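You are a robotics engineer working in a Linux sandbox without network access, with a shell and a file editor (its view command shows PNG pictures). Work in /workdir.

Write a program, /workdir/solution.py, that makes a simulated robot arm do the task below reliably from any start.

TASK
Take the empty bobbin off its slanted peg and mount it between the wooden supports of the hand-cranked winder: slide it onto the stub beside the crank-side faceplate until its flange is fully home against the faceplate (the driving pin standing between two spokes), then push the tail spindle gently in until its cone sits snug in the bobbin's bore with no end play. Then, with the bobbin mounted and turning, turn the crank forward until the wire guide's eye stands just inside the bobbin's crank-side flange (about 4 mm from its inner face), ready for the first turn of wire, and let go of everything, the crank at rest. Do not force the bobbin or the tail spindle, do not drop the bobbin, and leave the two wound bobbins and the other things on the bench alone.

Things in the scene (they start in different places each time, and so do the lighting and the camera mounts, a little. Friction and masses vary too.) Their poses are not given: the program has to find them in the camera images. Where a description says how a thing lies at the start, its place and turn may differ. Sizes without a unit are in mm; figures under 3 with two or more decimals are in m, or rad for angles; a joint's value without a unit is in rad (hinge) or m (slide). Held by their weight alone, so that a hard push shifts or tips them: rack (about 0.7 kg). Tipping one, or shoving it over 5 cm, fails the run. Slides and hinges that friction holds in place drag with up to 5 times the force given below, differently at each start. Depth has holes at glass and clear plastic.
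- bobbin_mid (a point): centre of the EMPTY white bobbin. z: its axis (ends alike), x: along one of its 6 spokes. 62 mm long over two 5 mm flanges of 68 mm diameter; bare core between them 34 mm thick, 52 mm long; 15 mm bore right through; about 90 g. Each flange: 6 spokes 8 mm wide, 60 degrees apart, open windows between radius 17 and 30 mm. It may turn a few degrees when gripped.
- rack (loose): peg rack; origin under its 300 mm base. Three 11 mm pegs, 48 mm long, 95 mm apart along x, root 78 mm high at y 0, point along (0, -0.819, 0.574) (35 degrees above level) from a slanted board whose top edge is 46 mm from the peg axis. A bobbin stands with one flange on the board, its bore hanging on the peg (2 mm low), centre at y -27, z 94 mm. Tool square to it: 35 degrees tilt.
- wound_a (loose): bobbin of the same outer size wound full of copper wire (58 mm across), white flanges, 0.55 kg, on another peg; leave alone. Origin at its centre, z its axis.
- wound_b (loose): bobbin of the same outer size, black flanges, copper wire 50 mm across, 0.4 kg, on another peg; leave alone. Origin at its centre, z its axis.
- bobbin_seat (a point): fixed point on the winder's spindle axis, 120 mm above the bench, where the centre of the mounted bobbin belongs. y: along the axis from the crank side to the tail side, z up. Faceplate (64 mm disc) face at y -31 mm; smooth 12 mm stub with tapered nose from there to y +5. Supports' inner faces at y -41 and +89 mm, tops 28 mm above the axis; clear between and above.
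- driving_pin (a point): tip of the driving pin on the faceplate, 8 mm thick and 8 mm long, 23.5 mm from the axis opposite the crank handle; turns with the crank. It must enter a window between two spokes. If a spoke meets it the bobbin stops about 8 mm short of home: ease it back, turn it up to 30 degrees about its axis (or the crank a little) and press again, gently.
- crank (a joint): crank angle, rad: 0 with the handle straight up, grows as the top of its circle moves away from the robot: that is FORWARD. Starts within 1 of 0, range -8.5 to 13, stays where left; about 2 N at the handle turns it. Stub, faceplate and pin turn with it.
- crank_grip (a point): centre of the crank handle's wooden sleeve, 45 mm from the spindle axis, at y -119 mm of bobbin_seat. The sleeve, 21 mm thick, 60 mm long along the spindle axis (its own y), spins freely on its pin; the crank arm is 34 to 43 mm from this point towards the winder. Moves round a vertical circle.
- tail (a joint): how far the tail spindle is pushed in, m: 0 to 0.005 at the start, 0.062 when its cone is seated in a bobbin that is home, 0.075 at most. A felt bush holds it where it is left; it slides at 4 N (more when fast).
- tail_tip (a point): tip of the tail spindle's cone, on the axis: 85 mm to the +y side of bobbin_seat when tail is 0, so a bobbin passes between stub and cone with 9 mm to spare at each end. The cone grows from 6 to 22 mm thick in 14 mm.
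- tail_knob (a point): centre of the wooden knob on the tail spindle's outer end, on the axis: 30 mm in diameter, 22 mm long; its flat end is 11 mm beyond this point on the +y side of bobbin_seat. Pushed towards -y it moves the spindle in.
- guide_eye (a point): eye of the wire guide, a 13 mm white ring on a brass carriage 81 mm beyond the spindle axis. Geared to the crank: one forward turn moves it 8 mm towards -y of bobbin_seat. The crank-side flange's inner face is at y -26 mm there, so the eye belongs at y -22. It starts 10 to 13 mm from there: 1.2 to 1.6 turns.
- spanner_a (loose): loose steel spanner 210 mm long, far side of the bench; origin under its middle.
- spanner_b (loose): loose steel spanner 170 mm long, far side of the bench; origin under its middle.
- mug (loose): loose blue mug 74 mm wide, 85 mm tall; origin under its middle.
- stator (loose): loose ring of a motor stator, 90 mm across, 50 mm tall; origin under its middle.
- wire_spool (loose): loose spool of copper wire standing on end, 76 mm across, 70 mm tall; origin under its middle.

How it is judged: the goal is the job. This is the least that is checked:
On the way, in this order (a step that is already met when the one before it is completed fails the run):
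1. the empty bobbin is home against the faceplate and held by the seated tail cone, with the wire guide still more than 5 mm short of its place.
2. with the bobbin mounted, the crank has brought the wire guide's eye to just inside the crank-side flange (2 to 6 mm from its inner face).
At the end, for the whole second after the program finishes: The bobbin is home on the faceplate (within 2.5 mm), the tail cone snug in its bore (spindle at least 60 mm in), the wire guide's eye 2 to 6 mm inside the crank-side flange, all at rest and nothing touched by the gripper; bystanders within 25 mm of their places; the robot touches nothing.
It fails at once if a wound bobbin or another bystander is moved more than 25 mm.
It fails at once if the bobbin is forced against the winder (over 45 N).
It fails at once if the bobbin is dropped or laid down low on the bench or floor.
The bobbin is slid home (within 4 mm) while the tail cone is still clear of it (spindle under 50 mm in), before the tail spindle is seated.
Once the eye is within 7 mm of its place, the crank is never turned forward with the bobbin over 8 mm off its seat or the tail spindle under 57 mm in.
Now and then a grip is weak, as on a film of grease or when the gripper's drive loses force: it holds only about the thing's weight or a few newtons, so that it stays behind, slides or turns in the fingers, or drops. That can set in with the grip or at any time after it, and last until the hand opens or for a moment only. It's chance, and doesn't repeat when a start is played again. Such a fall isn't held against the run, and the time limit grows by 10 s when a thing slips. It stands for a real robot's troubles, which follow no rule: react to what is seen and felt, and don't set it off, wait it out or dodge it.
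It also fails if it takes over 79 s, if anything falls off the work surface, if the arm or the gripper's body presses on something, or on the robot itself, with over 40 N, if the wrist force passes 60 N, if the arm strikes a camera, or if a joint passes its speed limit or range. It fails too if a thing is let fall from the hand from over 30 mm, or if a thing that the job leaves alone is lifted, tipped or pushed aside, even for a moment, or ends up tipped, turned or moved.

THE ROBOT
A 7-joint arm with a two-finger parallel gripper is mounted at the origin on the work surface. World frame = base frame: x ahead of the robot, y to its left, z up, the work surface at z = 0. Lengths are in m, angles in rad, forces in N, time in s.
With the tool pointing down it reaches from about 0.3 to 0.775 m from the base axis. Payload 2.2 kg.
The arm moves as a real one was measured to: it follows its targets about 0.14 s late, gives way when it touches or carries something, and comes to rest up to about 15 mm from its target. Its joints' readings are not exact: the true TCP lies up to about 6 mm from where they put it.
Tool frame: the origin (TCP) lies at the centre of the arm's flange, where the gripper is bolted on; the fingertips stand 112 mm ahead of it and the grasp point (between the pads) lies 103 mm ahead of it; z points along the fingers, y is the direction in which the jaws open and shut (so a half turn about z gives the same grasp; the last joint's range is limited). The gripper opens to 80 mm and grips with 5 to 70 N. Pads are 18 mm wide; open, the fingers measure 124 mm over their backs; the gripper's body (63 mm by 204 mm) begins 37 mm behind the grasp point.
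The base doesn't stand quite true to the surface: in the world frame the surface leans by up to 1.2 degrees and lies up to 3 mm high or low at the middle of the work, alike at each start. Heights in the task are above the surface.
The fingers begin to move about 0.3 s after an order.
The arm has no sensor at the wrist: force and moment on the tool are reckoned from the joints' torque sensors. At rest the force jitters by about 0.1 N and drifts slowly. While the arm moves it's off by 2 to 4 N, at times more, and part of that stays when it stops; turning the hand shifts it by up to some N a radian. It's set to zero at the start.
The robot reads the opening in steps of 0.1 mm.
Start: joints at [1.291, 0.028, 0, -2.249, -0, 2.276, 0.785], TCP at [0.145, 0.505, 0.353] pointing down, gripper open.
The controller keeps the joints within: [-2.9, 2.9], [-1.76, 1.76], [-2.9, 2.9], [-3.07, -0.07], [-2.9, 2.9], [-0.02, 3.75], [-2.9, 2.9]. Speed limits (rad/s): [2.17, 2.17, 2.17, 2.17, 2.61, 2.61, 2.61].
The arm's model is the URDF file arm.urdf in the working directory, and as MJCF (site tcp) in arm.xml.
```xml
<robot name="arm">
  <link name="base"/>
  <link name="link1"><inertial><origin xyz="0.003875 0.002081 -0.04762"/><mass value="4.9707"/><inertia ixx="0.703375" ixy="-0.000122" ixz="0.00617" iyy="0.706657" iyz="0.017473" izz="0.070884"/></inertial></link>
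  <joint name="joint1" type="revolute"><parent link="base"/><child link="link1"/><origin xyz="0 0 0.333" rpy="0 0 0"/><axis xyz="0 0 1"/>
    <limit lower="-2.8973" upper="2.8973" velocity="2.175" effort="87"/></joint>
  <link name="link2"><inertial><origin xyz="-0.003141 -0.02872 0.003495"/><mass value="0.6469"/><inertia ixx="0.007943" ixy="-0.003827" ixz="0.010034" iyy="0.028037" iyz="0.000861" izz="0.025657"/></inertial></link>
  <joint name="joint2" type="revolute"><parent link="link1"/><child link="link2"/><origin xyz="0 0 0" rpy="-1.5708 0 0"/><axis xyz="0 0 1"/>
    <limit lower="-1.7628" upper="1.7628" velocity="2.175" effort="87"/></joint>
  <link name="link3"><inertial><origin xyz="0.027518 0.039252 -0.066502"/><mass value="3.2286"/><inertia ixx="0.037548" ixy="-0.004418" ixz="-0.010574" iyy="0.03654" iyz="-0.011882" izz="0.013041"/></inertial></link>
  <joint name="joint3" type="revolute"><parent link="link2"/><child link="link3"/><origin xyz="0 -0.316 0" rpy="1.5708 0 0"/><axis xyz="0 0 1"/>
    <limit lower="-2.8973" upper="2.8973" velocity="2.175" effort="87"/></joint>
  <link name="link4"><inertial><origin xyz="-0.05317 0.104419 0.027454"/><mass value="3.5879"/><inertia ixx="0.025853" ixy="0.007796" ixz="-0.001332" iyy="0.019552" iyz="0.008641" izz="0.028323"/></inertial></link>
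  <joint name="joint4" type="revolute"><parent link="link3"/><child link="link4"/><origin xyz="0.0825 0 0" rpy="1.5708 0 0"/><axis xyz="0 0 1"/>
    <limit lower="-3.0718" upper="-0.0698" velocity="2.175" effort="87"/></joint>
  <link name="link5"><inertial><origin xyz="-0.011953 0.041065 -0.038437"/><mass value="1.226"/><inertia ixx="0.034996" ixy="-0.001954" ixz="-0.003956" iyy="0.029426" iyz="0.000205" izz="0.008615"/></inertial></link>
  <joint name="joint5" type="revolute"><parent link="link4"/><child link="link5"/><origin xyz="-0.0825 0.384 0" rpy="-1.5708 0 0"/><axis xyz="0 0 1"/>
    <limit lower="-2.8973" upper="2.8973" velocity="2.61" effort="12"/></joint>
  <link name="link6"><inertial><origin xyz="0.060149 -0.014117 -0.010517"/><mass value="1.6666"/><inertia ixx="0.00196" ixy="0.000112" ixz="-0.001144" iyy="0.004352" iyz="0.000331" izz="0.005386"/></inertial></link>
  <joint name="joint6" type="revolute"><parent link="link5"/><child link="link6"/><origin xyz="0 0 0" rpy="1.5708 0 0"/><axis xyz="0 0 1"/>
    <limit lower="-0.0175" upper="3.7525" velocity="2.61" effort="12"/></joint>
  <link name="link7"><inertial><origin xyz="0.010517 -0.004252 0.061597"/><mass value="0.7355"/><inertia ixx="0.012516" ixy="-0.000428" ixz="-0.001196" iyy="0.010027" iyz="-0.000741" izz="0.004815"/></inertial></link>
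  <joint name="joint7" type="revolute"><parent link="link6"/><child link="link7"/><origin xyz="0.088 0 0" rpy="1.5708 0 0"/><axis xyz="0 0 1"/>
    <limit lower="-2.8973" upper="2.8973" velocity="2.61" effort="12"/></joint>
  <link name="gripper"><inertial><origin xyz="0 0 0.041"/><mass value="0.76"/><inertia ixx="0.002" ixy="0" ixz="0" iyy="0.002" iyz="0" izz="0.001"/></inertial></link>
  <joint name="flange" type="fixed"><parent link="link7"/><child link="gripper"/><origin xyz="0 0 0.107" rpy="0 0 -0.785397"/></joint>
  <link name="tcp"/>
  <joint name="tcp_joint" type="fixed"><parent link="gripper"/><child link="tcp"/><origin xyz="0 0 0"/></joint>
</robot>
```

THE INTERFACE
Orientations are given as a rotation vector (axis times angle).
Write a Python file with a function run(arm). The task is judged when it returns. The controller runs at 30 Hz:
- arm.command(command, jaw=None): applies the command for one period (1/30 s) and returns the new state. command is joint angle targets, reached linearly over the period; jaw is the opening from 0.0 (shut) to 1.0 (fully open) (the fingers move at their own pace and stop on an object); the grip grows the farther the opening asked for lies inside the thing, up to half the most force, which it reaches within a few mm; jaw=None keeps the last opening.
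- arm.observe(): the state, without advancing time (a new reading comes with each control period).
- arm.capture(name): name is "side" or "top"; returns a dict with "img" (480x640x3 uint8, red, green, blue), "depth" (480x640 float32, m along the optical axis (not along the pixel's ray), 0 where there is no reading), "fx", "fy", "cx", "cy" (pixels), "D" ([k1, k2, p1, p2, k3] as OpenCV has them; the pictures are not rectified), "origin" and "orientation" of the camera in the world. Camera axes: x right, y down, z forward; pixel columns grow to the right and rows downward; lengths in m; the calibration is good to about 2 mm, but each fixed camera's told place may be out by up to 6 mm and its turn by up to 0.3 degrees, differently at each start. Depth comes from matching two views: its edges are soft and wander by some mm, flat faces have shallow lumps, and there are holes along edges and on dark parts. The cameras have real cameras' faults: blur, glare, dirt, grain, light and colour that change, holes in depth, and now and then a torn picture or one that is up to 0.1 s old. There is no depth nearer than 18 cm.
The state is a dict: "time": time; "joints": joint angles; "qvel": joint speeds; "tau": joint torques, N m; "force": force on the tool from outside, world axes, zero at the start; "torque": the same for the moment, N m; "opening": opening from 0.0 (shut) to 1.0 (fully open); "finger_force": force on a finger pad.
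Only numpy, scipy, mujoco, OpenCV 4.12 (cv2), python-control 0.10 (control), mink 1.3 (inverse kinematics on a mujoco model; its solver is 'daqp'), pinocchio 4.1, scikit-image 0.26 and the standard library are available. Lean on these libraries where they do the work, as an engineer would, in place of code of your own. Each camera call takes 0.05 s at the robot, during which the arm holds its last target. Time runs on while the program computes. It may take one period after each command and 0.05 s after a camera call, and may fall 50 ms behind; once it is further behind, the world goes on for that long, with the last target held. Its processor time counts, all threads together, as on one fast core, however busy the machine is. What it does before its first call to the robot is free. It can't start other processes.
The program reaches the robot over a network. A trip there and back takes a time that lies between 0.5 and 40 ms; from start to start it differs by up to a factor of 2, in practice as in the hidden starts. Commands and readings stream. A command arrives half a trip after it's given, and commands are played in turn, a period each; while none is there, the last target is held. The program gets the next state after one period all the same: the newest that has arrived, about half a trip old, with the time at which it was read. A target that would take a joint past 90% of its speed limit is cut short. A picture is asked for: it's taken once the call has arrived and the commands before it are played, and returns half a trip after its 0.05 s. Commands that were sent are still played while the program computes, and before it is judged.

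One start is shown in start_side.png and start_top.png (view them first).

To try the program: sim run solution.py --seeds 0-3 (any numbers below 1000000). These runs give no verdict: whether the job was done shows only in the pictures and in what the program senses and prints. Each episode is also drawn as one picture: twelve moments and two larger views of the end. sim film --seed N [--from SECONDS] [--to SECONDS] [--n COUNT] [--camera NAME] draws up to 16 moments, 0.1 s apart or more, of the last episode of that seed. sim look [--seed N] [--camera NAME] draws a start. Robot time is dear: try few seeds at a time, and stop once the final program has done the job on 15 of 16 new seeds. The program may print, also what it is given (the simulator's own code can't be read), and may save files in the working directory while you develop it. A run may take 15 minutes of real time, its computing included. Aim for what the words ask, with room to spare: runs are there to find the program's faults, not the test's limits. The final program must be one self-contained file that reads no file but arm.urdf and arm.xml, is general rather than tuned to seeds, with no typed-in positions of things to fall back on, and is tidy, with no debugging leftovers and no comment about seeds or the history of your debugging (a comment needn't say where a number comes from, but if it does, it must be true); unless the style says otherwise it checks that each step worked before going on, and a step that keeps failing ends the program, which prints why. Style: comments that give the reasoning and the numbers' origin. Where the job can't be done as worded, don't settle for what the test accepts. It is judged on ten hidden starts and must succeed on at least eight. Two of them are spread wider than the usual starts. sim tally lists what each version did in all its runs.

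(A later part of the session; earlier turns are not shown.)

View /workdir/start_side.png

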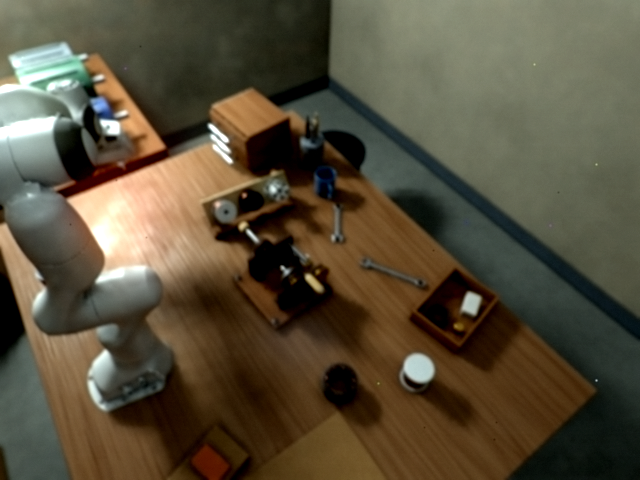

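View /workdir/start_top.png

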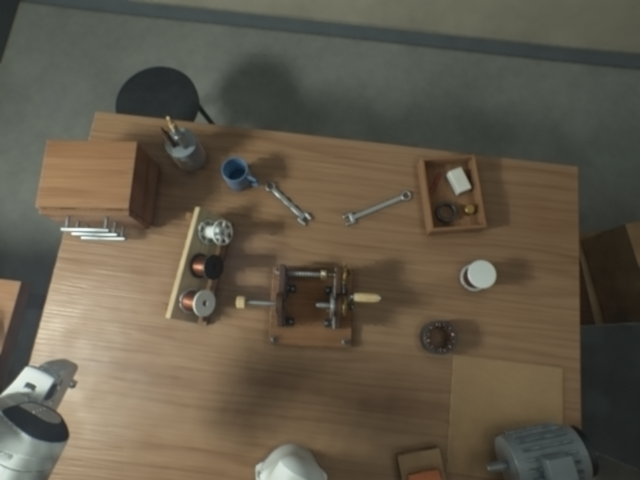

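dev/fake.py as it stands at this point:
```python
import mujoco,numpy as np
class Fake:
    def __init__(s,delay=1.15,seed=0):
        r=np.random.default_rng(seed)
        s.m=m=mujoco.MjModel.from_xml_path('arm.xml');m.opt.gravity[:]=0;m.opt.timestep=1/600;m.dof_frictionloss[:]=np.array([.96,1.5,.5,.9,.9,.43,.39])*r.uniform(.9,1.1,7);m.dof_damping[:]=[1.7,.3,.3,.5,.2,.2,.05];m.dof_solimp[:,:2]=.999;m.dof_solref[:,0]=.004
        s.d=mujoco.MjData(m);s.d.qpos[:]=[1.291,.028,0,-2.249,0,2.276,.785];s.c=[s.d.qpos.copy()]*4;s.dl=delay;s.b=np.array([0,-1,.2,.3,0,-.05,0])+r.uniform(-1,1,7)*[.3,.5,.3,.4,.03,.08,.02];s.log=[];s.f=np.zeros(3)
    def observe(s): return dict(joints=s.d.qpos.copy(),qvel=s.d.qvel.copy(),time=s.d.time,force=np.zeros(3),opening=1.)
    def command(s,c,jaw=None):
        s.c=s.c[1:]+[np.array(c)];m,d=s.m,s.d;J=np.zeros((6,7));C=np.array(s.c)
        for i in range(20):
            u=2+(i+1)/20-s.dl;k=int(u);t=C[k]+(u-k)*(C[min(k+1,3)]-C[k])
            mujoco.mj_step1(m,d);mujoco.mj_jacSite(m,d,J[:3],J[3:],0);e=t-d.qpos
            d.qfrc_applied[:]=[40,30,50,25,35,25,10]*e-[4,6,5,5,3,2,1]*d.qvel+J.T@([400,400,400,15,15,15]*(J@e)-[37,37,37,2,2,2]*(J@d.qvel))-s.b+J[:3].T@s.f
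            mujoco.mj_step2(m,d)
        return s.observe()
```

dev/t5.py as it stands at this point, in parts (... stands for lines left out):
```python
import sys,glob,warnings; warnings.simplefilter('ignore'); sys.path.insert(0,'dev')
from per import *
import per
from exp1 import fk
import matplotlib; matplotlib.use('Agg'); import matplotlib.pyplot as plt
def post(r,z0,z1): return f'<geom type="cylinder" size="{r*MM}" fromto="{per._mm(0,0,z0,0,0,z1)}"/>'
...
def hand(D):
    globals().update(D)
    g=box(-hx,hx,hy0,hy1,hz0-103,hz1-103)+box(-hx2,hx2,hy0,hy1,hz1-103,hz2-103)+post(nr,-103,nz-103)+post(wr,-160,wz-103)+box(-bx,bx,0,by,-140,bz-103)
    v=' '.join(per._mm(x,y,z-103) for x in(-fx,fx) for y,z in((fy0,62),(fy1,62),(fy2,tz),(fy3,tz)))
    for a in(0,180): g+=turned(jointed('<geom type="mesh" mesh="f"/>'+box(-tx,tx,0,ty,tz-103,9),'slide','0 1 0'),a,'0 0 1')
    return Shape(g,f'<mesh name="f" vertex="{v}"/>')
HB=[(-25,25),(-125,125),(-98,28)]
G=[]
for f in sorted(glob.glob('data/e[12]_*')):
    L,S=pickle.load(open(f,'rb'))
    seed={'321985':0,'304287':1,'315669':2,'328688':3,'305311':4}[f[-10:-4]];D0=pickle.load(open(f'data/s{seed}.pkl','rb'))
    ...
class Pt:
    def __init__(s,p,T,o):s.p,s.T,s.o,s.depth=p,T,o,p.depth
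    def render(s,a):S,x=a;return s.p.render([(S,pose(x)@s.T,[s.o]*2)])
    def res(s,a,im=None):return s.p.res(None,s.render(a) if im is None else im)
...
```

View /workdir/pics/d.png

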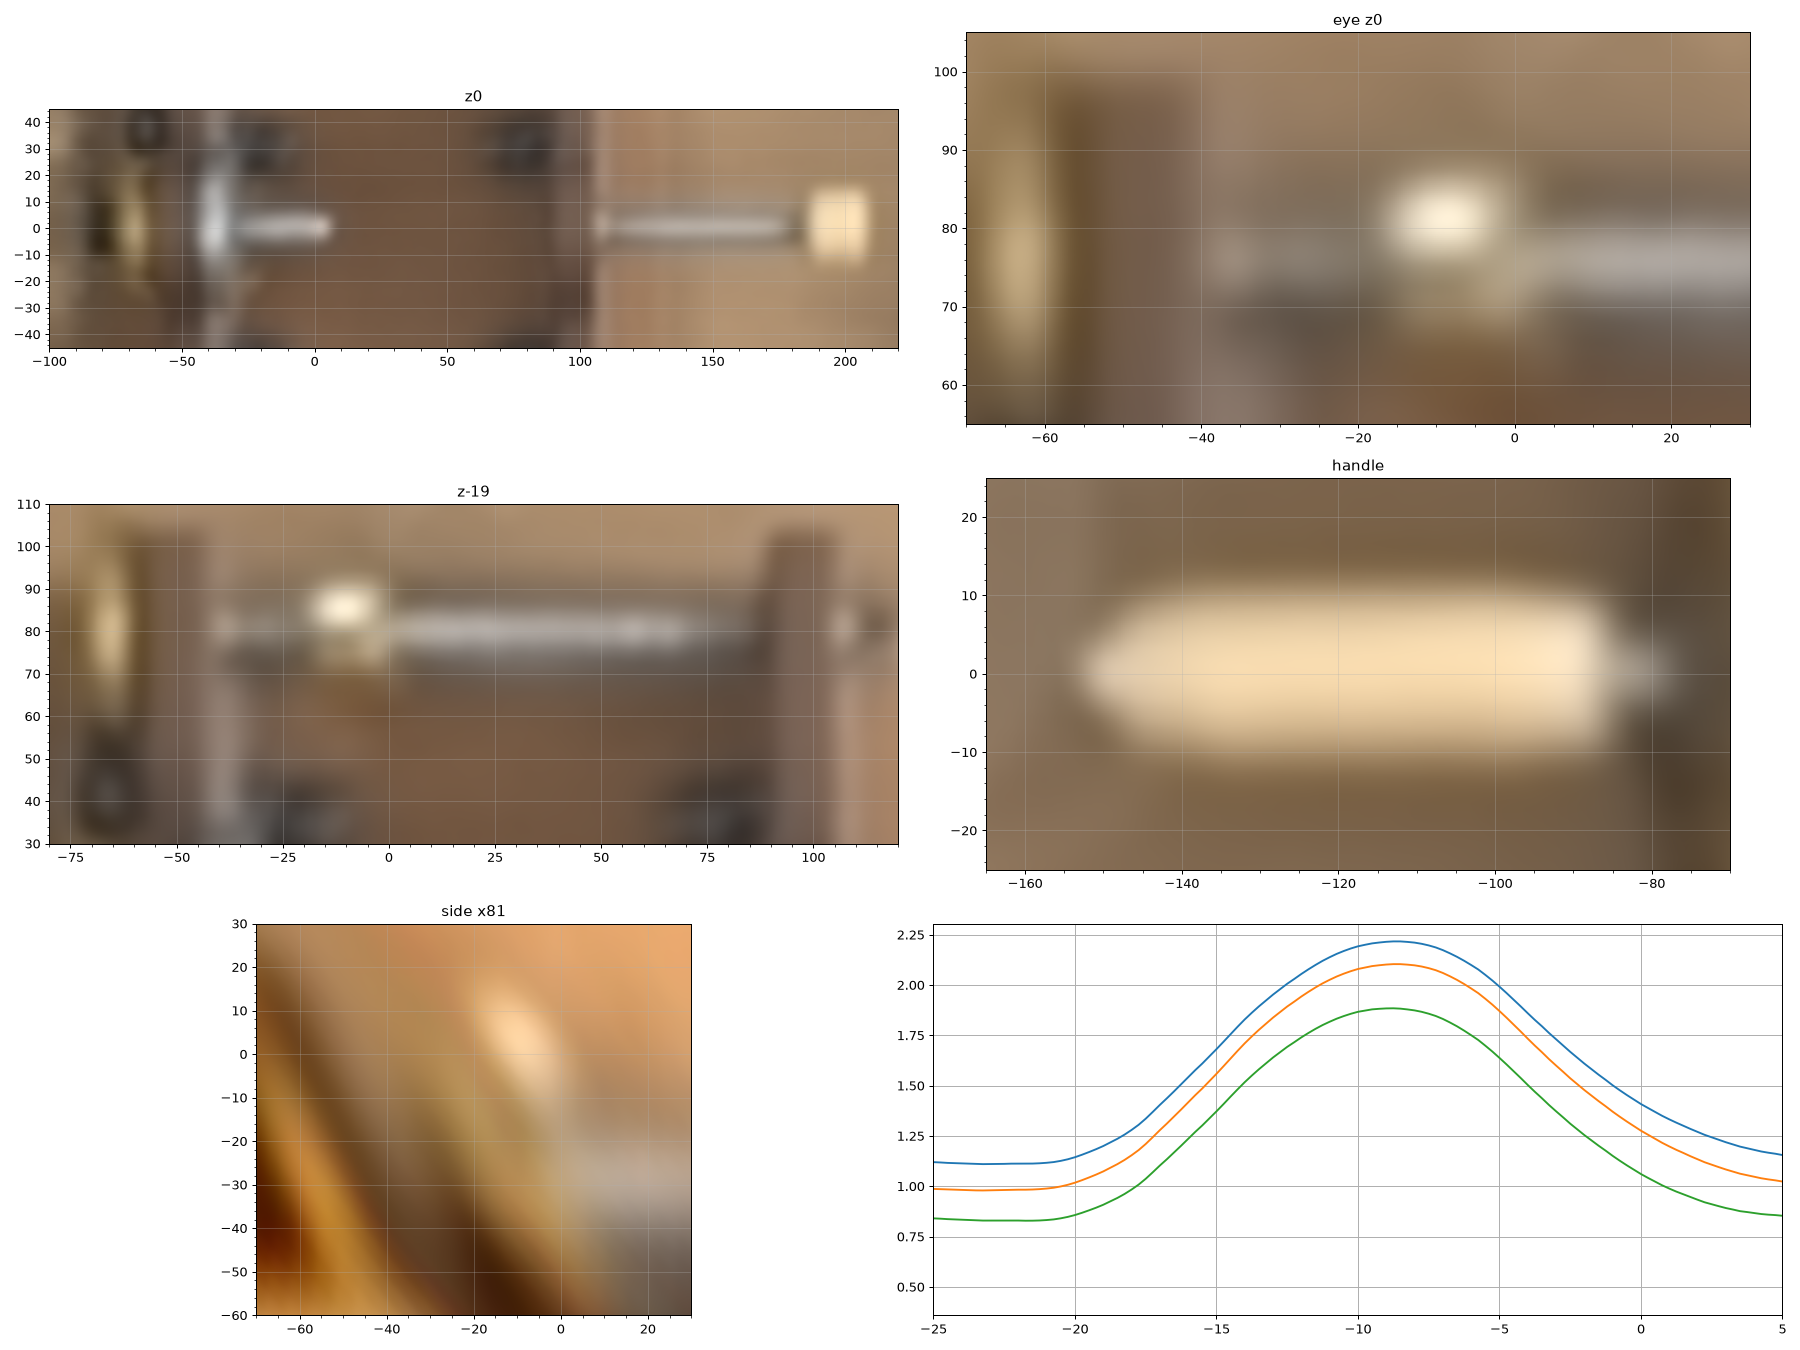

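```bash
cd /workdir; cat > solution.py <<'E'
"""Mount the empty bobbin on the hand-cranked winder and bring the wire guide to its start.

Seeing: the winder, the rack, the bobbins and the gripper are small solid models, ray-cast
into the depth pictures and moved until they match. Cameras and joints are each out by more
than the bore forgives, so before every fine move the gripper is found in the same pictures
as its goal, and the errors cancel.

Moving: the arm is a soft spring with much joint friction. The servo below adds the torques
it lacks, which places it to about 1 mm and leaves it soft in contact.

Poses are 4x4 matrices in the bench frame (the world frame levelled to the bench top).
Shapes and offsets are written in mm; everything else is in m, rad, N and s.
"""
import itertools

import cv2
import mink
import mujoco
import numpy as np

MM = 1e-3
DEG = np.pi / 180
DT = 1 / 30
inv = np.linalg.inv


class Failed(Exception):
    """A step that could not be done; the message says why."""


def pose(position=(0, 0, 0), rotvec=(0, 0, 0)):
    T = np.eye(4)
    T[:3, :3] = cv2.Rodrigues(np.array(rotvec, float))[0]
    T[:3, 3] = position
    return T


def shift(x=0, y=0, z=0):
    """A translation given in mm."""
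    return pose(np.array([x, y, z]) * MM)


def turn(x=0, y=0, z=0):
    return pose(rotvec=(x, y, z))


def apply(T, points):
    return points @ T[:3, :3].T + T[:3, 3]


def wrap(angle, period):
    return (angle + period / 2) % period - period / 2


# ------------------------------------------------------------------ shapes
# Sizes the task does not give were fitted to depth pictures.

def metres(*values):
    return " ".join(str(v * MM) for v in values)


def box(x0, x1, y0, y1, z0, z1):
    return (f'<geom type="box" pos="{metres((x0 + x1) / 2, (y0 + y1) / 2, (z0 + z1) / 2)}" '
            f'size="{metres((x1 - x0) / 2, (y1 - y0) / 2, (z1 - z0) / 2)}"/>')


def rod(radius, y0, y1, x=0, z=0):
    """A cylinder along y."""
    return f'<geom type="cylinder" size="{radius * MM}" fromto="{metres(x, y0, z, x, y1, z)}"/>'


def turned(geoms, axis, degrees, at=(0, 0, 0)):
    return f'<frame pos="{metres(*at)}" axisangle="{axis} {degrees}">{geoms}</frame>'


def jointed(geoms, kind, axis):
    return f'<body><joint type="{kind}" axis="{axis}"/>{geoms}</body>'


class Shape:
    """A solid made of MuJoCo geoms, to cast rays at."""

    def __init__(self, geoms, assets=""):
        self.model = mujoco.MjModel.from_xml_string(
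            f"<mujoco><asset>{assets}</asset><worldbody>{geoms}</worldbody></mujoco>")
        self.data = mujoco.MjData(self.model)

    def cast(self, T, joints, origin, rays):
        """How many ray lengths away each ray meets the solid standing at T (inf: never)."""
        self.data.qpos[:] = joints
        mujoco.mj_kinematics(self.model, self.data)
        mujoco.mj_comPos(self.model, self.data)
        count = len(rays)
        distance = np.empty(count)
        mujoco.mj_multiRay(self.model, self.data, apply(inv(T), origin), (rays @ T[:3, :3]).ravel(),
                           None, True, -1, np.empty(count, np.int32), distance, None, count, 10.0)
        return np.where(distance < 0, np.inf, distance)


# The winder, about bobbin_seat. Joints: crank angle, tail spindle, y of the guide's eye.
KNOB_END = 207.7  # y of the knob's flat end with the tail spindle right out
WINDER_FRAME = (
    box(-102, 111.5, -92.7, 130.7, -120, -100)                                    # base plate
    + box(-54.3, 104.3, -59, -41, -120, -19) + rod(28, -59, -41)                  # supports
    + box(-54.3, 104.3, 89, 107, -120, -19) + rod(28, 89, 107)
    + rod(32, -39.4, -31) + rod(6, -31, 2) + rod(10.5, -86.7, -57)                # faceplate, stub, hub
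    + rod(4.4, -41, 89, 85.7, -38.5) + rod(4, -41, 89, 84, -56.7)                 # lead screw, rail
    + rod(25.6, -70, -62.4) + rod(18.3, -70, -62.4, 40.5, -18)                    # gears
    + rod(29.5, -70, -62.4, 86.7, -38.8))
TAIL = rod(6.4, 90, KNOB_END) + rod(15, KNOB_END - 22, KNOB_END)
WINDER = Shape(
    WINDER_FRAME
    + jointed(rod(10.3, -149, -89, 0, 45) + rod(5, -89, -85, 0, 45) + box(-4, 4, -85, -76, 0, 54),
              "hinge", "0 1 0")
    + jointed(TAIL, "slide", "0 -1 0")
    + jointed(box(74.3, 95.4, -7, 7, -67.6, -32.8) + box(79, 83, -6.5, 6.5, -32.8, 0), "slide", "0 1 0"))
WINDER_BOUNDS = [(-115, 130), (-165, 225), (-120, 65)]

RACK = Shape(
    box(-150, 150, -45.4, 68.8, 0, 15.6)
    + turned(box(-150, 150, 0, 16.7, -46, 46)
             + box(-133, -116, 16.7, 47, -40, 46) + box(116, 133, 16.7, 47, -40, 46),
             "1 0 0", -35, (0, 0, 78)))
RACK_BOUNDS = [(-165, 165), (-85, 85), (0, 150)]
PEGS = [shift(x, 0, 78) @ turn(x=-35 * DEG) @ shift(0, -31, -2) for x in (-95, 0, 95)]

# Bobbins have their axis along y, and the empty one a spoke along z.
WOUND = Shape(rod(34, -31, -26) + rod(27, -26, 26) + rod(34, 26, 31))
EMPTY = Shape(rod(17, -31, 31) + "".join(
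    "".join(turned(box(-4, 4, y, y + 5, -31, 31), "0 1 0", a) for a in (0, 60, 120))
    + "".join(turned(box(-8.8, 8.8, y, y + 5, 29.7, 33.6), "0 1 0", a) for a in range(0, 360, 30))
    for y in (-31, 26)))
SPOKE_PITCH = 60 * DEG

# The gripper, about the grasp point. Joints: each finger's distance from the middle.
FINGER = jointed('<geom type="mesh" mesh="finger"/>' + box(-8.7, 8.7, 0, 15.5, -9.4, 9), "slide", "0 1 0")
GRIPPER = Shape(
    box(-17.1, 17.1, -100, 98.7, -111, -73) + box(-18.4, 18.4, -100, 98.7, -73, -39)
    + box(-31.6, 31.6, 0, 82, -140, -105.5)
    + turned(rod(33, -115, -98) + rod(45.8, -160, -115), "1 0 0", 90)
    + FINGER + turned(FINGER, "0 0 1", 180),
    '<mesh name="finger" vertex="%s"/>' % " ".join(
        metres(x, y, z) for x in (-9.3, 9.3)
        for y, z in ((10.8, -41), (33, -41), (9.2, -9.4), (18.5, -9.4))))
GRIPPER_BOUNDS = [(-25, 25), (-125, 125), (-98, 28)]

# The hand pointing down a thing's z with its jaws across the thing's y axis.
DOWN = np.array([[0, 1, 0, 0], [1, 0, 0, 0], [0, 0, -1, 0], [0, 0, 0, 1.0]])


# ------------------------------------------------------------------ seeing

class Camera:
    """One fixed camera: its pose in the bench frame and its first picture of the scene."""

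    def __init__(self, arm, name):
        self.arm, self.name = arm, name
        shot = arm.capture(name)
        self.K = np.array([[shot["fx"], 0, shot["cx"]], [0, shot["fy"], shot["cy"]], [0, 0, 1]])
        self.D = np.asarray(shot["D"], float)
        self.size = shot["depth"].shape
        pixels = np.dstack(np.meshgrid(np.arange(self.size[1]), np.arange(self.size[0]))).astype(np.float32)
        rays = cv2.undistortPoints(pixels.reshape(-1, 1, 2), self.K, self.D).reshape(*self.size, 2)
        self.rays = np.dstack([rays, np.ones(self.size)])
        self.T = self.told = pose(shot["origin"], shot["orientation"])
        self.look(5)
        self.first = np.nan_to_num(self.depth, nan=2.0)
        self.level()

    def look(self, frames=4):
        """Take a fresh depth picture. The median of a few fills holes and drops torn frames."""
        stack = np.sort([np.where(d > 0, d, np.nan)
                         for d in (self.arm.capture(self.name)["depth"] for _ in range(frames))], axis=0)
        count = np.isfinite(stack).sum(0, keepdims=True)
        self.depth = (np.take_along_axis(stack, (count - 1) // 2, 0)
                      + np.take_along_axis(stack, count // 2, 0))[0] / 2

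    def cloud(self, stride=1):
        return apply(self.T, (self.rays * self.depth[..., None])[::stride, ::stride])

    def project(self, points):
        return cv2.projectPoints(apply(inv(self.T), points), np.zeros(3), np.zeros(3), self.K, self.D)[0][:, 0]

    def level(self):
        """Tilt and lift the camera's pose until the bench top it sees is the plane z = 0."""
        points = self.cloud(4).reshape(-1, 3)
        points = points[(np.hypot(points[:, 0] - 0.5, points[:, 1]) < 0.4) & (abs(points[:, 2]) < 0.03)]
        A = np.c_[points[:, 0] - 0.5, points[:, 1], np.ones(len(points))]
        flat = np.ones(len(points), bool)
        for band in (0.01, 0.005, 0.003, 0.003):
            plane = np.linalg.lstsq(A[flat], points[flat, 2], rcond=None)[0]
            flat = abs(points[:, 2] - A @ plane) < band
        self.T = inv(pose([0.5, 0, plane[2]], [plane[1], -plane[0], 0]) @ pose([-0.5, 0, 0])) @ self.T


class Patch:
    """The part of a camera's newest depth picture that shows a given box (in mm, about T)."""

    BLUR = 1.12    # px, softness of the depth's edges, fitted with the shapes
    NOISE = 0.002  # m, on flat faces
    WANDER = 0.3   # px, of edges

    def __init__(self, camera, T, bounds, against_first=False):
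        corners = apply(T, np.array(list(itertools.product(*bounds))) * MM)
        outline = cv2.convexHull(camera.project(corners).round().astype(np.int32))
        mask = cv2.fillConvexPoly(np.zeros(camera.size, np.uint8), outline, 1)
        x, y, w, h = cv2.boundingRect(mask)
        if min(w, h) < 8:
            raise Failed(f"the work is out of the {camera.name} camera's view")
        window = np.s_[y:y + h, x:x + w]
        rays = camera.rays[window] @ camera.T[:3, :3].T
        self.origin, self.mask, self.depth = camera.T[:3, 3], mask[window] > 0, camera.depth[window]
        self.rays = rays[self.mask]
        # Near the outline the blur mixes in pixels that were not rendered.
        self.valid = (cv2.erode(mask, np.ones((7, 7)))[window] > 0) & np.isfinite(self.depth)
        self.behind = camera.first[window].astype(float) if against_first else -self.origin[2] / rays[..., 2]

    def render(self, scene):
        image = self.behind.copy()
        image[self.mask] = np.min(
            [image[self.mask]] + [shape.cast(T, joints, self.origin, self.rays) for shape, T, joints in scene], 0)
        return cv2.GaussianBlur(image, (0, 0), self.BLUR)

    def soften(self, image, blur):
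        """The valid pixels of an image, blurred among themselves."""
        if not blur:
            return image[self.valid]
        total = cv2.GaussianBlur(np.where(self.valid, image, 0), (0, 0), blur)
        return total[self.valid] / cv2.GaussianBlur(self.valid.astype(float), (0, 0), blur)[self.valid]

    def compare(self, scene, blur=0):
        """Seen less rendered depth per valid pixel, and how much of it noise would explain."""
        image = self.render(scene)
        slope = np.hypot(*np.gradient(image))
        spread = np.hypot(self.NOISE * (1 + blur), self.WANDER * (1 + blur) * self.soften(slope, blur))
        return self.soften(self.depth - image, blur), spread


def misfit(patches, scene):
    """Cauchy loss: things the scene leaves out (the arm, neighbours) hardly count."""
    return sum(np.log1p((error / spread / 3) ** 2).sum() for error, spread in (p.compare(scene) for p in patches))


def fit(patches, scene, start, steps, blurs=(2.5, 0, 0)):
    """Gauss-Newton on that loss, over the parameters of scene(x).

    Rendered depth is stepwise, so slopes are taken over `steps` of about a pixel's worth.
    A first round on blurred pictures reaches several pixels far.
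    """
    x, steps = np.array(start, float), np.array(steps, float)
    for blur in blurs:
        slopes = np.array([
            np.concatenate([p.soften(p.render(scene(x + h)) - p.render(scene(x - h)), blur) / 2 for p in patches])
            for h in np.diag(steps)]).T
        for _ in range(3):
            error, spread = map(np.concatenate, zip(*(p.compare(scene(x), blur) for p in patches)))
            A = slopes / spread[:, None]
            weighted = A.T / (1 + (error / spread / 3) ** 2)
            x += steps * np.linalg.solve(weighted @ A + 0.1 * np.eye(len(x)), weighted @ (error / spread))
    return x


def best(patches, scene, candidates):
    return min(candidates, key=lambda x: misfit(patches, scene(x)))


class Finder:
    """Coarse search for a thing anywhere on the bench, by its heights seen from above."""

    CELL = 0.005
    CORNER = np.array([0.05, -0.65])  # the map covers the arm's reach and a margin
    CELLS = np.array([190, 270])

    def __init__(self, name, scene, half_cells, yaws):
        self.name, self.half, self.templates = name, half_cells, []
        grid = np.arange(-half_cells, half_cells + 1) * self.CELL
        x, y = np.meshgrid(grid, grid, indexing="ij")
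        rays = np.c_[x.ravel() / 4.9, y.ravel() / 4.9, -np.ones(x.size)]
        for yaw in yaws:
            depth = np.min([shape.cast(turn(z=yaw) @ T, joints, np.array([0, 0, 5.0]), rays)
                            for shape, T, joints in scene], 0)
            heights = cv2.GaussianBlur(np.clip(5 - depth, 0, 1).reshape(x.shape).astype(np.float32), (0, 0), 1)
            near = cv2.dilate((heights > 0.005).astype(np.float32), np.ones((5, 5)))
            self.templates.append((yaw, (heights - heights[near > 0].mean()) * near, near))

    @classmethod
    def height_map(cls, camera):
        points = camera.cloud()
        points = points[(points[..., 2] < 0.2) & (np.hypot(*np.gradient(camera.depth)) < 0.025)]
        cells = np.floor((points[:, :2] - cls.CORNER) / cls.CELL).astype(int)
        inside = ((cells >= 0) & (cells < cls.CELLS)).all(1)
        heights = np.zeros(cls.CELLS, np.float32)
        np.maximum.at(heights, tuple(cells[inside].T), points[inside, 2].astype(np.float32))
        return cv2.GaussianBlur(heights, (0, 0), 1)

    def find(self, heights):
        """x, y and yaw of the best normalised correlation; flat ground is kept from scoring."""
        found = []
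        for yaw, template, near in self.templates:
            product, total, squares = (cv2.matchTemplate(image, kernel, cv2.TM_CCORR) for image, kernel
                                       in ((heights, template), (heights, near), (heights ** 2, near)))
            energy = (template ** 2).sum()
            scores = product / np.sqrt(np.maximum(squares - total ** 2 / near.sum(), 0.3 * energy) * energy)
            _, score, _, (column, row) = cv2.minMaxLoc(scores)
            found.append((score, *(self.CORNER + (np.array([row, column]) + self.half + 0.5) * self.CELL), yaw))
        if max(found)[0] < 0.6:
            raise Failed(f"the {self.name} was not found")
        return np.array(max(found)[1:])


def seat_pose(x):
    return pose([x[0], x[1], 120 * MM], [0, 0, x[2]])


def rack_pose(x):
    return pose([x[0], x[1], 0], [0, 0, x[2]])


def rack_scene(x, empty=None, spokes=0):
    T = rack_pose(x)
    return [(RACK, T, [])] + [(EMPTY if i == empty else WOUND, T @ peg @ turn(y=spokes), [])
                              for i, peg in enumerate(PEGS)]


# ------------------------------------------------------------------ moving

class Hand:
    """Carries the grasp point along paths in the bench frame.

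    The arm pulls itself to its target like a joint spring and damper plus a Cartesian pair
    at the flange, against dry friction and a small standing torque. The figures were
    identified from logged moves. Each period the torque that the path needs is worked out
    and turned, through that stiffness, into an offset of the target.
    """

    JOINT_SPRING = np.diag([40, 30, 50, 25, 35, 25, 10.0])
    TOOL_SPRING = np.diag([400, 400, 400, 15, 15, 15.0])
    JOINT_DAMPER = np.diag([5.7, 6.3, 5.3, 5.5, 3.2, 2.2, 1.05])
    TOOL_DAMPER = np.diag([37, 37, 37, 2, 2, 2.0])
    FRICTION = 0.95 * np.array([0.96, 1.5, 0.5, 0.9, 0.9, 0.43, 0.39])  # short of all: it must come to rest
    STANDING = np.array([0, -1.0, 0.2, 0.3, 0, -0.05, 0])
    INTEGRAL = np.array([1200, 1200, 1200, 60, 60, 40.0])  # more would ring with the network's delay
    GRASP = shift(z=103)

    def __init__(self, arm):
        self.arm = arm
        self.model = mujoco.MjModel.from_xml_path("arm.xml")
        self.data = mujoco.MjData(self.model)
        self.configuration = mink.Configuration(self.model)
        self.reach = mink.FrameTask("tcp", "site", 1.0, 0.4)
        # Picks the least joint motion, sparing joint 3 most, which keeps the elbow up.
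        self.stay = mink.PostureTask(self.model, np.array([2, 2, 6, 2, 4, 2, 2]) * 1e-3)
        self.limits = [mink.ConfigurationLimit(self.model, min_distance_from_limits=0.08)]
        self.base = np.eye(4)
        self.jaw = None
        self.wrench = np.zeros(6)
        self.state = arm.observe()
        self.forces = [self.state["force"]] * 3
        self.relax()

    def forward(self, joints):
        self.data.qpos[:] = joints
        mujoco.mj_kinematics(self.model, self.data)
        T = pose(self.data.site_xpos[0])
        T[:3, :3] = self.data.site_xmat[0].reshape(3, 3)
        return T @ self.GRASP

    @property
    def now(self):
        return self.base @ self.forward(self.state["joints"])

    @property
    def force(self):
        return self.base[:3, :3] @ np.median(self.forces, 0)

    @property
    def gap(self):
        """Between the pads, in mm."""
        return 80 * self.state["opening"]

    def correct(self, T):
        """The hand truly stands at T @ now."""
        self.base, self.target = T @ self.base, T @ self.target

    def relax(self):
        """Aim at where the hand is, which takes the load off whatever it touches."""
        self.path = [np.array(self.state["joints"])] * 3
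        self.target = self.now

    def step(self, target, most=3.0, along=None):
        """One period towards target. The integral pushes with up to `most` N, if given only `along`."""
        self.target = target
        self.reach.set_target(mink.SE3.from_matrix(inv(self.base) @ target @ inv(self.GRASP)))
        oldest, older, last = self.path
        self.configuration.update(last)
        self.stay.set_target(last)
        for _ in range(2):
            self.configuration.integrate_inplace(mink.solve_ik(
                self.configuration, [self.reach, self.stay], 1.0, "daqp", 1e-5, limits=self.limits), 1.0)
        q = last + np.clip(self.configuration.q - last, -1.7 * DT, 1.7 * DT)
        self.path = [older, last, q]
        speed, acceleration = (q - last) / DT, (q - 2 * last + older) / DT ** 2
        error = 0.85 * older + 0.15 * oldest - self.state["joints"]  # readings lag by 1.15 periods

        grasp = self.forward(q)[:3, 3]
        mujoco.mj_comPos(self.model, self.data)
        mujoco.mj_crb(self.model, self.data)
        J, J_grasp, inertial = np.zeros((6, 7)), np.zeros((6, 7)), np.zeros(7)
        mujoco.mj_jacSite(self.model, self.data, J[:3], J[3:], 0)
        mujoco.mj_jac(self.model, self.data, J_grasp[:3], J_grasp[3:], grasp, self.model.site_bodyid[0])
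        mujoco.mj_mulM(self.model, self.data, inertial, np.clip(acceleration, -4, 4))

        change = self.INTEGRAL * (J_grasp @ error) * DT
        if along is not None:
            along = along @ self.base[:3, :3]
            change = np.r_[2 * along * (along @ change[:3]), 0, 0, 0]
        bound = np.array([most, most, most, 0.6, 0.6, 0.3])
        self.wrench = np.clip(self.wrench + change, -bound, bound)
        sliding = np.clip(speed / 0.01 + error / 0.0015, -1, 1)
        torque = (inertial + (self.JOINT_DAMPER + J.T @ self.TOOL_DAMPER @ J) @ speed
                  + self.FRICTION * sliding + self.STANDING + J_grasp.T @ self.wrench)
        offset = np.linalg.solve(self.JOINT_SPRING + J.T @ self.TOOL_SPRING @ J, torque)
        self.state = self.arm.command(q + 0.6 * error + offset, self.jaw)
        self.forces = self.forces[1:] + [self.state["force"]]

    def hold(self, seconds):
        for _ in range(round(seconds / DT)):
            self.step(self.target)

    def try_move(self, goal, speed=0.45, guard=20.0):
        """A straight minimum-jerk move. Stops, and returns False, on meeting `guard` N."""
        start, rest = self.target, self.force
        travel = goal[:3, 3] - start[:3, 3]
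        rotation = mink.SO3.from_matrix(goal[:3, :3] @ start[:3, :3].T).log()
        length = max(np.linalg.norm(travel), 0.35 * np.linalg.norm(rotation))
        # Such a move peaks at 1.875 times its mean speed and at 5.77 length / time^2, kept to 0.9 m/s^2.
        count = int(max(1.875 * length / speed, np.sqrt(5.77 * length / 0.9), 0.2) / DT)
        for u in np.arange(1, count + 1) / count:
            s = u ** 3 * (10 - 15 * u + 6 * u * u)
            target = pose(rotvec=s * rotation) @ start
            target[:3, 3] = start[:3, 3] + s * travel
            self.step(target)
            if np.linalg.norm(self.force - rest) > guard:
                self.relax()
                return False
        return True

    def move(self, goal, speed=0.45):
        if not self.try_move(goal, speed):
            raise Failed("the hand ran into something")

    def rise(self, height):
        """Straight up, until the grasp point is `height` above the bench."""
        self.move(pose([0, 0, max(0, height - self.target[2, 3])]) @ self.target)

    def press(self, direction, distance, speed, force):
        """Advance by `distance` or until stalled against `force` N above the present force.

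        Sideways the arm is left soft, for tapers to steer it. Returns whether it stalled.
        """
        start, rest, lead, trail = self.target, self.force, 0.0, []
        for _ in range(int((distance / speed + 3) / DT)):
            trail.append((self.now[:3, 3] - start[:3, 3]) @ direction)
            push = (rest - self.force) @ direction
            if push > force + 8 or (push > force and len(trail) > 4 and trail[-1] - trail[-5] < 0.4 * MM):
                return True
            if trail[-1] >= distance:
                return False
            # Capping the lead keeps the spring from throwing the hand when a snag lets go.
            lead = min(lead + speed * DT, trail[-1] + 8 * MM)
            self.step(pose(lead * direction) @ start, 30.0, direction)
        return True

    def set_gap(self, gap):
        """Start the fingers towards a gap in mm."""
        self.jaw = gap / 80

    def wait_for_fingers(self):
        """They begin 0.3 s after an order; wait until they have stopped again."""
        self.hold(0.4)
        for _ in range(20):
            before = self.gap
            self.hold(0.1)
            if abs(self.gap - before) < 0.25:
                break

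    def grip(self, thickness):
        """Close, and say whether something of that thickness (mm) is between the pads."""
        self.set_gap(0)
        self.wait_for_fingers()
        return self.holds(thickness)

    def holds(self, thickness):
        return abs(self.gap - thickness) < 3

    def release(self, gap):
        self.set_gap(gap)
        self.wait_for_fingers()


# ------------------------------------------------------------------ the job

CLEAR = 0.25  # height of the grasp point for crossing; the crank handle, the tallest thing, reaches 0.176

# The crank starts within 1 rad of 0 and the eye then 10 to 13 mm from its place at y = -22 mm.
# As they are geared, that puts the eye near -10.5 mm at crank 0; the pictures gave -10.3.
EYE_AT_ZERO = -10.3 * MM
EYE_PER_RAD = -8 * MM / (2 * np.pi)
CRANK_GOAL = (-22 * MM - EYE_AT_ZERO) / EYE_PER_RAD
TAIL_SEATED = 62 * MM

# The grip on the core: 5 mm outwards, so that the gripper's body clears the rack's board,
# and 3 mm shallow, so that it passes 6 mm over the wound bobbins.
ON_CORE = shift(0, -5, 3) @ DOWN

# How far the hand may lean about the spindle to offer the pin a window. Further back the
# wrist nears its singularity; further forward the gripper's body nears the guide's eye.
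LEAN_RANGE = (-9 * DEG, 16 * DEG)


def eye_at(crank):
    return EYE_AT_ZERO + EYE_PER_RAD * crank


class Job:
    def __init__(self, arm):
        winder_finder = Finder("winder", [(Shape(WINDER_FRAME + TAIL), shift(z=120), [])], 44,
                               np.arange(-45, 46, 5) * DEG)
        rack_finder = Finder("rack", rack_scene([0, 0, 0]), 36, np.arange(-75, 76, 5) * DEG)
        self.hand = Hand(arm)
        self.cameras = self.top, self.side = Camera(arm, "top"), Camera(arm, "side")
        heights = Finder.height_map(self.top)
        self.survey(winder_finder.find(heights), rack_finder.find(heights))

    # ---- looking

    def survey(self, winder, rack):
        """Fit winder and rack in each camera, bring the cameras to agree, find the empty bobbin."""
        def winder_scene(x):
            return [(WINDER, seat_pose(x), [x[3], x[4], eye_at(x[3])])]

        patches = [Patch(self.top, seat_pose(winder), WINDER_BOUNDS)]
        winder = best(patches, winder_scene, [np.r_[winder, crank, 0.002] for crank in np.arange(-1.2, 1.3, 0.2)])
        winders, racks = [], []
        for camera in self.cameras:
            winder = fit([Patch(camera, seat_pose(winder), WINDER_BOUNDS)], winder_scene, winder,
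                         [0.002, 0.002, 0.015, 0.05, 0.002], (3, 1.5, 0, 0))
            rack = fit([Patch(camera, rack_pose(rack), RACK_BOUNDS)], rack_scene, rack, [0.002, 0.002, 0.015])
            winders.append(winder)
            racks.append(rack)
        winder, rack = np.mean(winders, 0), np.mean(racks, 0)

        def between(winder, rack):
            x, y = rack[:2] - winder[:2]
            return rack_pose([*(rack[:2] + winder[:2]) / 2, np.arctan2(y, x)])

        for camera, *own in zip(self.cameras, winders, racks):
            camera.T = between(winder, rack) @ inv(between(*own)) @ camera.T
        bases = [camera.T @ inv(camera.told) for camera in self.cameras]
        self.hand.correct(pose(np.mean([T[:3, 3] for T in bases], 0),
                               np.mean([mink.SO3.from_matrix(T[:3, :3]).log() for T in bases], 0)))

        self.seat, self.crank, self.tail = seat_pose(winder), winder[3], np.clip(winder[4], 0, 0.005)
        self.rack = rack
        patches = [Patch(camera, rack_pose(rack), RACK_BOUNDS) for camera in self.cameras]
        self.peg, spokes = best(patches, lambda x: rack_scene(rack, *x),
                                itertools.product(range(3), np.arange(0, 60, 15) * DEG))
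        self.spokes = fit(patches, lambda x: rack_scene(rack, self.peg, x[0]), [spokes], [0.1], (0, 0))[0]
        print("DBG survey", np.round(winder * [1e3, 1e3, 57.3, 57.3, 1e3], 1), np.round(rack * [1e3, 1e3, 57.3], 1), self.peg, np.degrees(self.spokes))

    def look(self, cameras):
        self.hand.hold(0.25)
        for camera in cameras:
            camera.look(3 if len(cameras) > 1 else 4)
        self.hand.state = self.hand.arm.observe()

    def find_hand(self, cameras):
        """Correct the arm's idea of where its hand is to what the cameras see."""
        self.look(cameras)
        T, fingers = self.hand.now, [self.hand.gap / 2 * MM] * 2
        patches = [Patch(camera, T, GRIPPER_BOUNDS, against_first=True) for camera in cameras]
        offset = fit(patches, lambda x: [(GRIPPER, pose(x) @ T, fingers)], np.zeros(3), [0.002] * 3, (3, 1.5, 0, 0))
        print("DBG hand", self.hand.state["time"], np.round(offset / MM, 1))
        if np.linalg.norm(offset) > 0.025:
            raise Failed("the cameras do not see the hand where it should be")
        self.hand.correct(pose(offset))

    def find_held_bobbin(self, held):
        """The bobbin's pose in the hand, starting from the guess `held`; corrects the hand too.

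        With the hand upright only the side camera sees under it.
        """
        self.look([self.side])
        T, fingers = self.hand.now, [self.hand.gap / 2 * MM] * 2
        patches = [Patch(self.side, T, [(-55, 45), (-125, 125), (-98, 55)], against_first=True)]

        def in_hand(x):
            # The pads leave it free only to slide and pitch between them and to spin.
            return pose([x[3], 0, x[4]]) @ pose(held[:3, 3]) @ turn(y=x[5]) @ pose(-held[:3, 3]) @ held @ turn(y=x[6])

        def scene(x):
            return [(GRIPPER, pose(x[:3]) @ T, fingers), (EMPTY, pose(x[:3]) @ T @ in_hand(x), [])]

        x = np.zeros(7)
        x[:3] = fit(patches, lambda offset: scene(np.r_[offset, x[3:]]), x[:3], [0.002] * 3, (2.5, 0))
        x = fit(patches, scene, x, [0.002] * 5 + [0.05, 0.1])
        print("DBG held", self.hand.state["time"], np.round(x * ([1e3] * 5 + [57.3] * 2), 1))
        self.hand.correct(pose(x[:3]))
        return in_hand(x)

    def winder_patches(self):
        return [Patch(camera, self.seat, WINDER_BOUNDS) for camera in self.cameras]

    def find_crank(self):
        """The crank's angle from the newest pictures, counted on from the last known one."""
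        patches = self.winder_patches()

        def scene(x):
            return [(WINDER, self.seat, [x[0], self.tail, eye_at(self.crank)])]

        start = best(patches, scene, self.crank + np.arange(-3, 3.1, 0.25)[:, None])
        self.crank = fit(patches, scene, start, [0.05], (1.5, 0))[0]
        print("DBG crank", self.hand.state["time"], np.degrees(self.crank))

    def inspect(self):
        """Stand aside and measure: the bobbin's y (0 is home), the tail spindle, the eye's y."""
        self.hand.rise(CLEAR - 0.03)
        self.hand.move(self.seat @ shift(0, KNOB_END + 15, 120) @ DOWN)
        self.look(self.cameras)
        patches = self.winder_patches()

        def scene(x):
            return [(WINDER, self.seat, [self.crank, x[1], x[2]]),
                    (EMPTY, self.seat @ pose([0, x[0], 0], [0, self.crank + SPOKE_PITCH / 2, 0]), [])]

        x = fit(patches, scene, [0.003, self.tail, eye_at(self.crank)], [0.002] * 3)
        print("DBG inspect", self.hand.state["time"], np.round(x / MM, 1), misfit(patches, scene(x)[:1]) - misfit(patches, scene(x)))
        return x

    # ---- the crank

    def on_handle(self, crank):
        """The grip on the sleeve: 8 mm outwards, so that the gripper's body clears the crank's hub."""
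        return self.seat @ shift(45 * np.sin(crank), -127, 45 * np.cos(crank) + 2) @ DOWN

    def turn_crank(self, goal):
        """Carry the handle round to `goal`; the sleeve spins, so the hand stays upright."""
        hand, start = self.hand, self.crank
        hand.set_gap(48)
        over = self.on_handle(start)
        over[2, 3] = CLEAR - 0.02
        hand.move(over)
        self.find_hand([self.side])
        if hand.try_move(self.on_handle(start), 0.2, guard=9) and hand.grip(21):
            rest, unloaded = hand.force, hand.wrench
            count = int((0.6 + abs(goal - start) / 1.6) / DT)
            for u in np.minimum(np.arange(1, count + 12) / count, 1):
                hand.step(self.on_handle(start + (goal - start) * u * u * (3 - 2 * u)), most=8.0)
                if not hand.holds(21) or np.linalg.norm(hand.force - rest) > 28:
                    print("The crank handle slipped.")
                    break
                x, _, z = apply(inv(self.seat), hand.now[:3, 3])
                self.crank += wrap(np.arctan2(x, z - 2 * MM) - self.crank, 2 * np.pi)
            hand.wrench = unloaded
            hand.relax()
        print("DBG turned", hand.state["time"], np.degrees([goal, self.crank]), hand.gap)
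        hand.release(48)
        hand.rise(CLEAR - 0.02)

    def lean_for_pin(self, spokes):
        """The lean that centres a window on the pin, for a bobbin whose spokes stand so when upright."""
        middle = np.mean(LEAN_RANGE)
        return middle + wrap(self.crank - spokes - SPOKE_PITCH / 2 - middle, SPOKE_PITCH)

    def line_up_pin(self):
        """Turn the crank a little beforehand if leaning cannot bring a window to the pin."""
        lean = self.lean_for_pin(self.spokes)
        if LEAN_RANGE[0] + 3 * DEG < lean < LEAN_RANGE[1] - 3 * DEG:
            return
        self.turn_crank(self.crank - lean + np.mean(LEAN_RANGE))

    # ---- the bobbin

    def room_to_draw(self, bobbin):
        """How far the bobbin can be drawn along its peg before it meets the tail knob."""
        angles = np.arange(0, 360, 15) * DEG
        knob = np.concatenate([np.c_[15 * np.cos(angles), np.full(len(angles), y), 15 * np.sin(angles)]
                               for y in np.linspace(KNOB_END - 22, KNOB_END, 6)]) * MM - [0, self.tail, 0]
        x, y, z = apply(inv(bobbin) @ self.seat, knob).T
        return np.min(-y - 31 * MM, where=np.hypot(x, z) < 38 * MM, initial=1.0)

    def take_bobbin(self):
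        hand = self.hand
        bobbin = rack_pose(self.rack) @ PEGS[self.peg]
        hand.set_gap(56)  # the fingers' backs then stay clear of the neighbours' flanges
        hand.move(bobbin @ shift(z=85) @ ON_CORE)
        self.find_hand(self.cameras)
        self.find_crank()
        if not hand.try_move(bobbin @ ON_CORE, 0.13, guard=9):
            raise Failed("blocked on the way to the bobbin")
        hand.hold(0.15)
        if not hand.grip(34):
            raise Failed("missed the bobbin")
        print("DBG grip", hand.state["time"], hand.gap, self.room_to_draw(bobbin))
        draw = np.clip(self.room_to_draw(bobbin) / MM - 3, 51, 64)
        hand.move(bobbin @ shift(0, -5, 2) @ ON_CORE)
        hand.move(bobbin @ shift(0, -draw, 2) @ ON_CORE, 0.1)
        hand.move(shift(z=90) @ hand.target)
        return inv(ON_CORE) @ turn(y=self.spokes)

    def mount_bobbin(self, held):
        hand = self.hand
        inwards = -self.seat[:3, 1]
        middle = 45 - self.tail / MM / 2

        def upright(held):
            """The bobbin's frame in the hand with its spin taken out, and that spin."""
            _, _, z = (DOWN @ held)[:3, :3].T
            spin = np.arctan2(z[0], np.hypot(z[1], z[2]) * np.sign(z[2]))
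            return held @ turn(y=-spin), spin

        def grip_at(x, y, z, lean):
            return self.seat @ shift(x, y, z) @ turn(y=lean) @ inv(upright(held)[0])

        lean = np.clip(self.lean_for_pin(upright(held)[1]), *LEAN_RANGE)
        hand.move(grip_at(0, middle, 95, lean))
        held = self.find_held_bobbin(held)
        print("DBG lean", np.degrees([lean, self.lean_for_pin(upright(held)[1])]))
        lean = np.clip(self.lean_for_pin(upright(held)[1]), *LEAN_RANGE)
        hand.move(grip_at(0, middle, 60, lean))
        if not hand.try_move(grip_at(0, middle, 0, lean), 0.1, guard=9):
            raise Failed("blocked on the way down")
        hand.hold(0.2)
        unloaded = hand.wrench
        hand.press(inwards, 0.06, 0.02, 9)
        where = apply(inv(self.seat), (hand.now @ held)[:3, 3])
        print("DBG pressed", hand.state["time"], np.round(where / MM, 1))
        hand.wrench = unloaded
        hand.relax()
        if where[1] > 0.012:
            raise Failed("missed the stub")
        hand.release(56)

    # ---- the tail spindle

    def seat_tail(self):
        hand = self.hand
        inwards = -self.seat[:3, 1]
        touch = KNOB_END + 9.5

        def behind_knob(tail, z=0):
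            return self.seat @ shift(0, touch - tail / MM, 3 + z) @ DOWN

        def pushed():
            return touch * MM - apply(inv(self.seat), hand.now[:3, 3])[1]

        hand.set_gap(0)
        hand.move(behind_knob(self.tail - 0.006, 60))
        hand.wait_for_fingers()
        if not hand.try_move(behind_knob(self.tail - 0.006), 0.12, guard=9):
            raise Failed("blocked behind the knob")
        hand.hold(0.1)
        unloaded, rest = hand.wrench, hand.force
        hand.press(inwards, TAIL_SEATED - 0.014 - pushed(), 0.03, 27)
        print("DBG tail", hand.state["time"], pushed(), (rest - hand.force) @ inwards)
        hand.press(inwards, 0.022, 0.015, 7)
        print("DBG tail", hand.state["time"], pushed(), (rest - hand.force) @ inwards)
        self.tail = pushed()
        hand.wrench = unloaded
        hand.relax()
        hand.move(behind_knob(self.tail - 0.008))

    def do(self):
        self.line_up_pin()
        self.mount_bobbin(self.take_bobbin())
        self.hand.set_gap(56)
        self.inspect()
        self.seat_tail()
        self.inspect()
        self.turn_crank(CRANK_GOAL)
        self.inspect()
        self.find_crank()


def run(arm):
    try:
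        Job(arm).do()
    except Failed as why:
        print("Stopped:", why)
E
cat > dev/wrap.py <<'E'

import pickle as _pk
_run=run
class _Rec:
    def __init__(s,a): s.a=a;s.log=[];s.caps=[]
    def observe(s): return s.a.observe()
    def command(s,c,jaw=None): return s.a.command(c,jaw)
    def capture(s,n):
        c=s.a.capture(n);s.caps.append((n,dict(c,depth=(c['depth']*1e4).clip(0,65535).astype(np.uint16),img=c['img'][100:380,120:520].copy() if n=='top' else None,t=s.a.observe()['time'],state=s.a.observe())));return c
def run(arm):
    r=_Rec(arm);st=Hand.step;jobs=[];ini=Job.do
    def step(self,*a,**k): st(self,*a,**k);r.log.append(dict(self.state,T=self.target,now=self.now,w=self.wrench.copy(),base=self.base))
    def do(self): jobs.append(self);ini(self)
    Hand.step=step;Job.do=do
    try:_run(r)
    finally:
        key=int(r.caps[0][1]['origin'][0]*1e6);print('log',key,'end',arm.observe()['time'])
        j=jobs[0] if jobs else None
        _pk.dump((r.log,j and dict(seat=j.seat,rack=j.rack,crank=j.crank,T=[c.T for c in j.cameras])),open(f'/workdir/data/L{key}.pkl','wb'))
        for i in range(0,len(r.caps),50):_pk.dump(r.caps[i:i+50],open(f'/workdir/data/C{key}_{i//50}.pkl','wb'))
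E
cat > dev/off.py <<'E'
import sys,pickle,time;sys.path[:0]=['.','dev']
import solution as S,numpy as np
from fake import Fake
class A(Fake):
    def __init__(s,seed): super().__init__();s.D=pickle.load(open(f'data/s{seed}.pkl','rb'));s.i={'top':0,'side':0}
    def capture(s,n):
        if not hasattr(s,'t0'):s.t0=time.process_time()
        s.i[n]+=1;return s.D[n][(s.i[n]-1)%6]
for seed in range(12):
    a=A(seed);j=S.Job(a);b=S.rack_pose(j.rack)@S.PEGS[j.peg]
    print('  t',round(time.process_time()-a.t0,2),'room',[round(j.room_to_draw(S.rack_pose(j.rack)@p)*1e3) for p in S.PEGS],'lean',np.degrees(j.lean_for_pin(j.spokes)).round())
E
OMP_NUM_THREADS=1 python dev/off.py
```

```text
DBG survey [ 511.2 -144.9   -7.9   49.5    1.9] [6.306e+02 2.668e+02 3.000e-01] 1 29.549967632030352
  t 2.14 room [1000, 1000, 1000] lean -10.0
DBG survey [618.7 -99.4   7.1  -3.8  -2.3] [570.  225.1   3.7] 1 28.311380414767424
  t 1.56 room [1000, 59, 1000] lean -2.0
DBG survey [ 512.8 -131.    -6.5   42.4    2.1] [536.6 256.9 -30.3] 0 33.185775429856236
  t 1.49 room [1000, 1000, 1000] lean -21.0
DBG survey [ 517.2 -152.1    1.3   25.7    1. ] [407.  387.3   2.8] 0 28.133375403865948
  t 1.27 room [1000, 1000, 1000] lean 28.0
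DBG survey [ 5.157e+02 -5.710e+01 -6.700e+00 -3.100e+00  3.000e-01] [472.3 381.3  -8.5] 2 31.159579143073625
  t 1.69 room [1000, 1000, 1000] lean -4.0
DBG survey [441.1 -54.4  -3.4  21.1  -4.3] [497.6 241.2 -34.1] 2 28.680896768605546
  t 1.3 room [1000, 32, 1000] lean 22.0
DBG survey [535.6 -79.4  -1.9  43.1   0.7] [481.8 382.7   3.3] 2 29.732493971926413
  t 1.55 room [1000, 1000, 1000] lean -17.0
DBG survey [514.7  -7.1  -4.2 -25.9   4.4] [516.6 331.1  21.4] 0 29.033543367025118
  t 1.26 room [1000, 1000, 1000] lean -25.0
DBG survey [ 477.2 -136.8    4.7  -51.5    4.6] [526.9 245.7  -8.3] 2 31.645634822651395
  t 1.32 room [1000, 1000, 1000] lean 7.0
DBG survey [ 5.935e+02 -1.129e+02  4.600e+00 -4.320e+01 -5.000e-01] [489.2 262.    6.1] 1 28.2802739619126
  t 1.22 room [1000, 1000, 1000] lean 19.0
DBG survey [ 541.1 -181.8   -1.1  -37.6    1.1] [487.5 211.4  -2.9] 2 30.8399080109439
  t 1.38 room [1000, 1000, 1000] lean 22.0
DBG survey [ 5.631e+02 -1.578e+02 -7.400e+00  4.590e+01  2.000e-01] [545.8 293.5 -32.4] 1 31.52197395383062
  t 1.8 room [1000, 1000, 1000] lean -16.0
```

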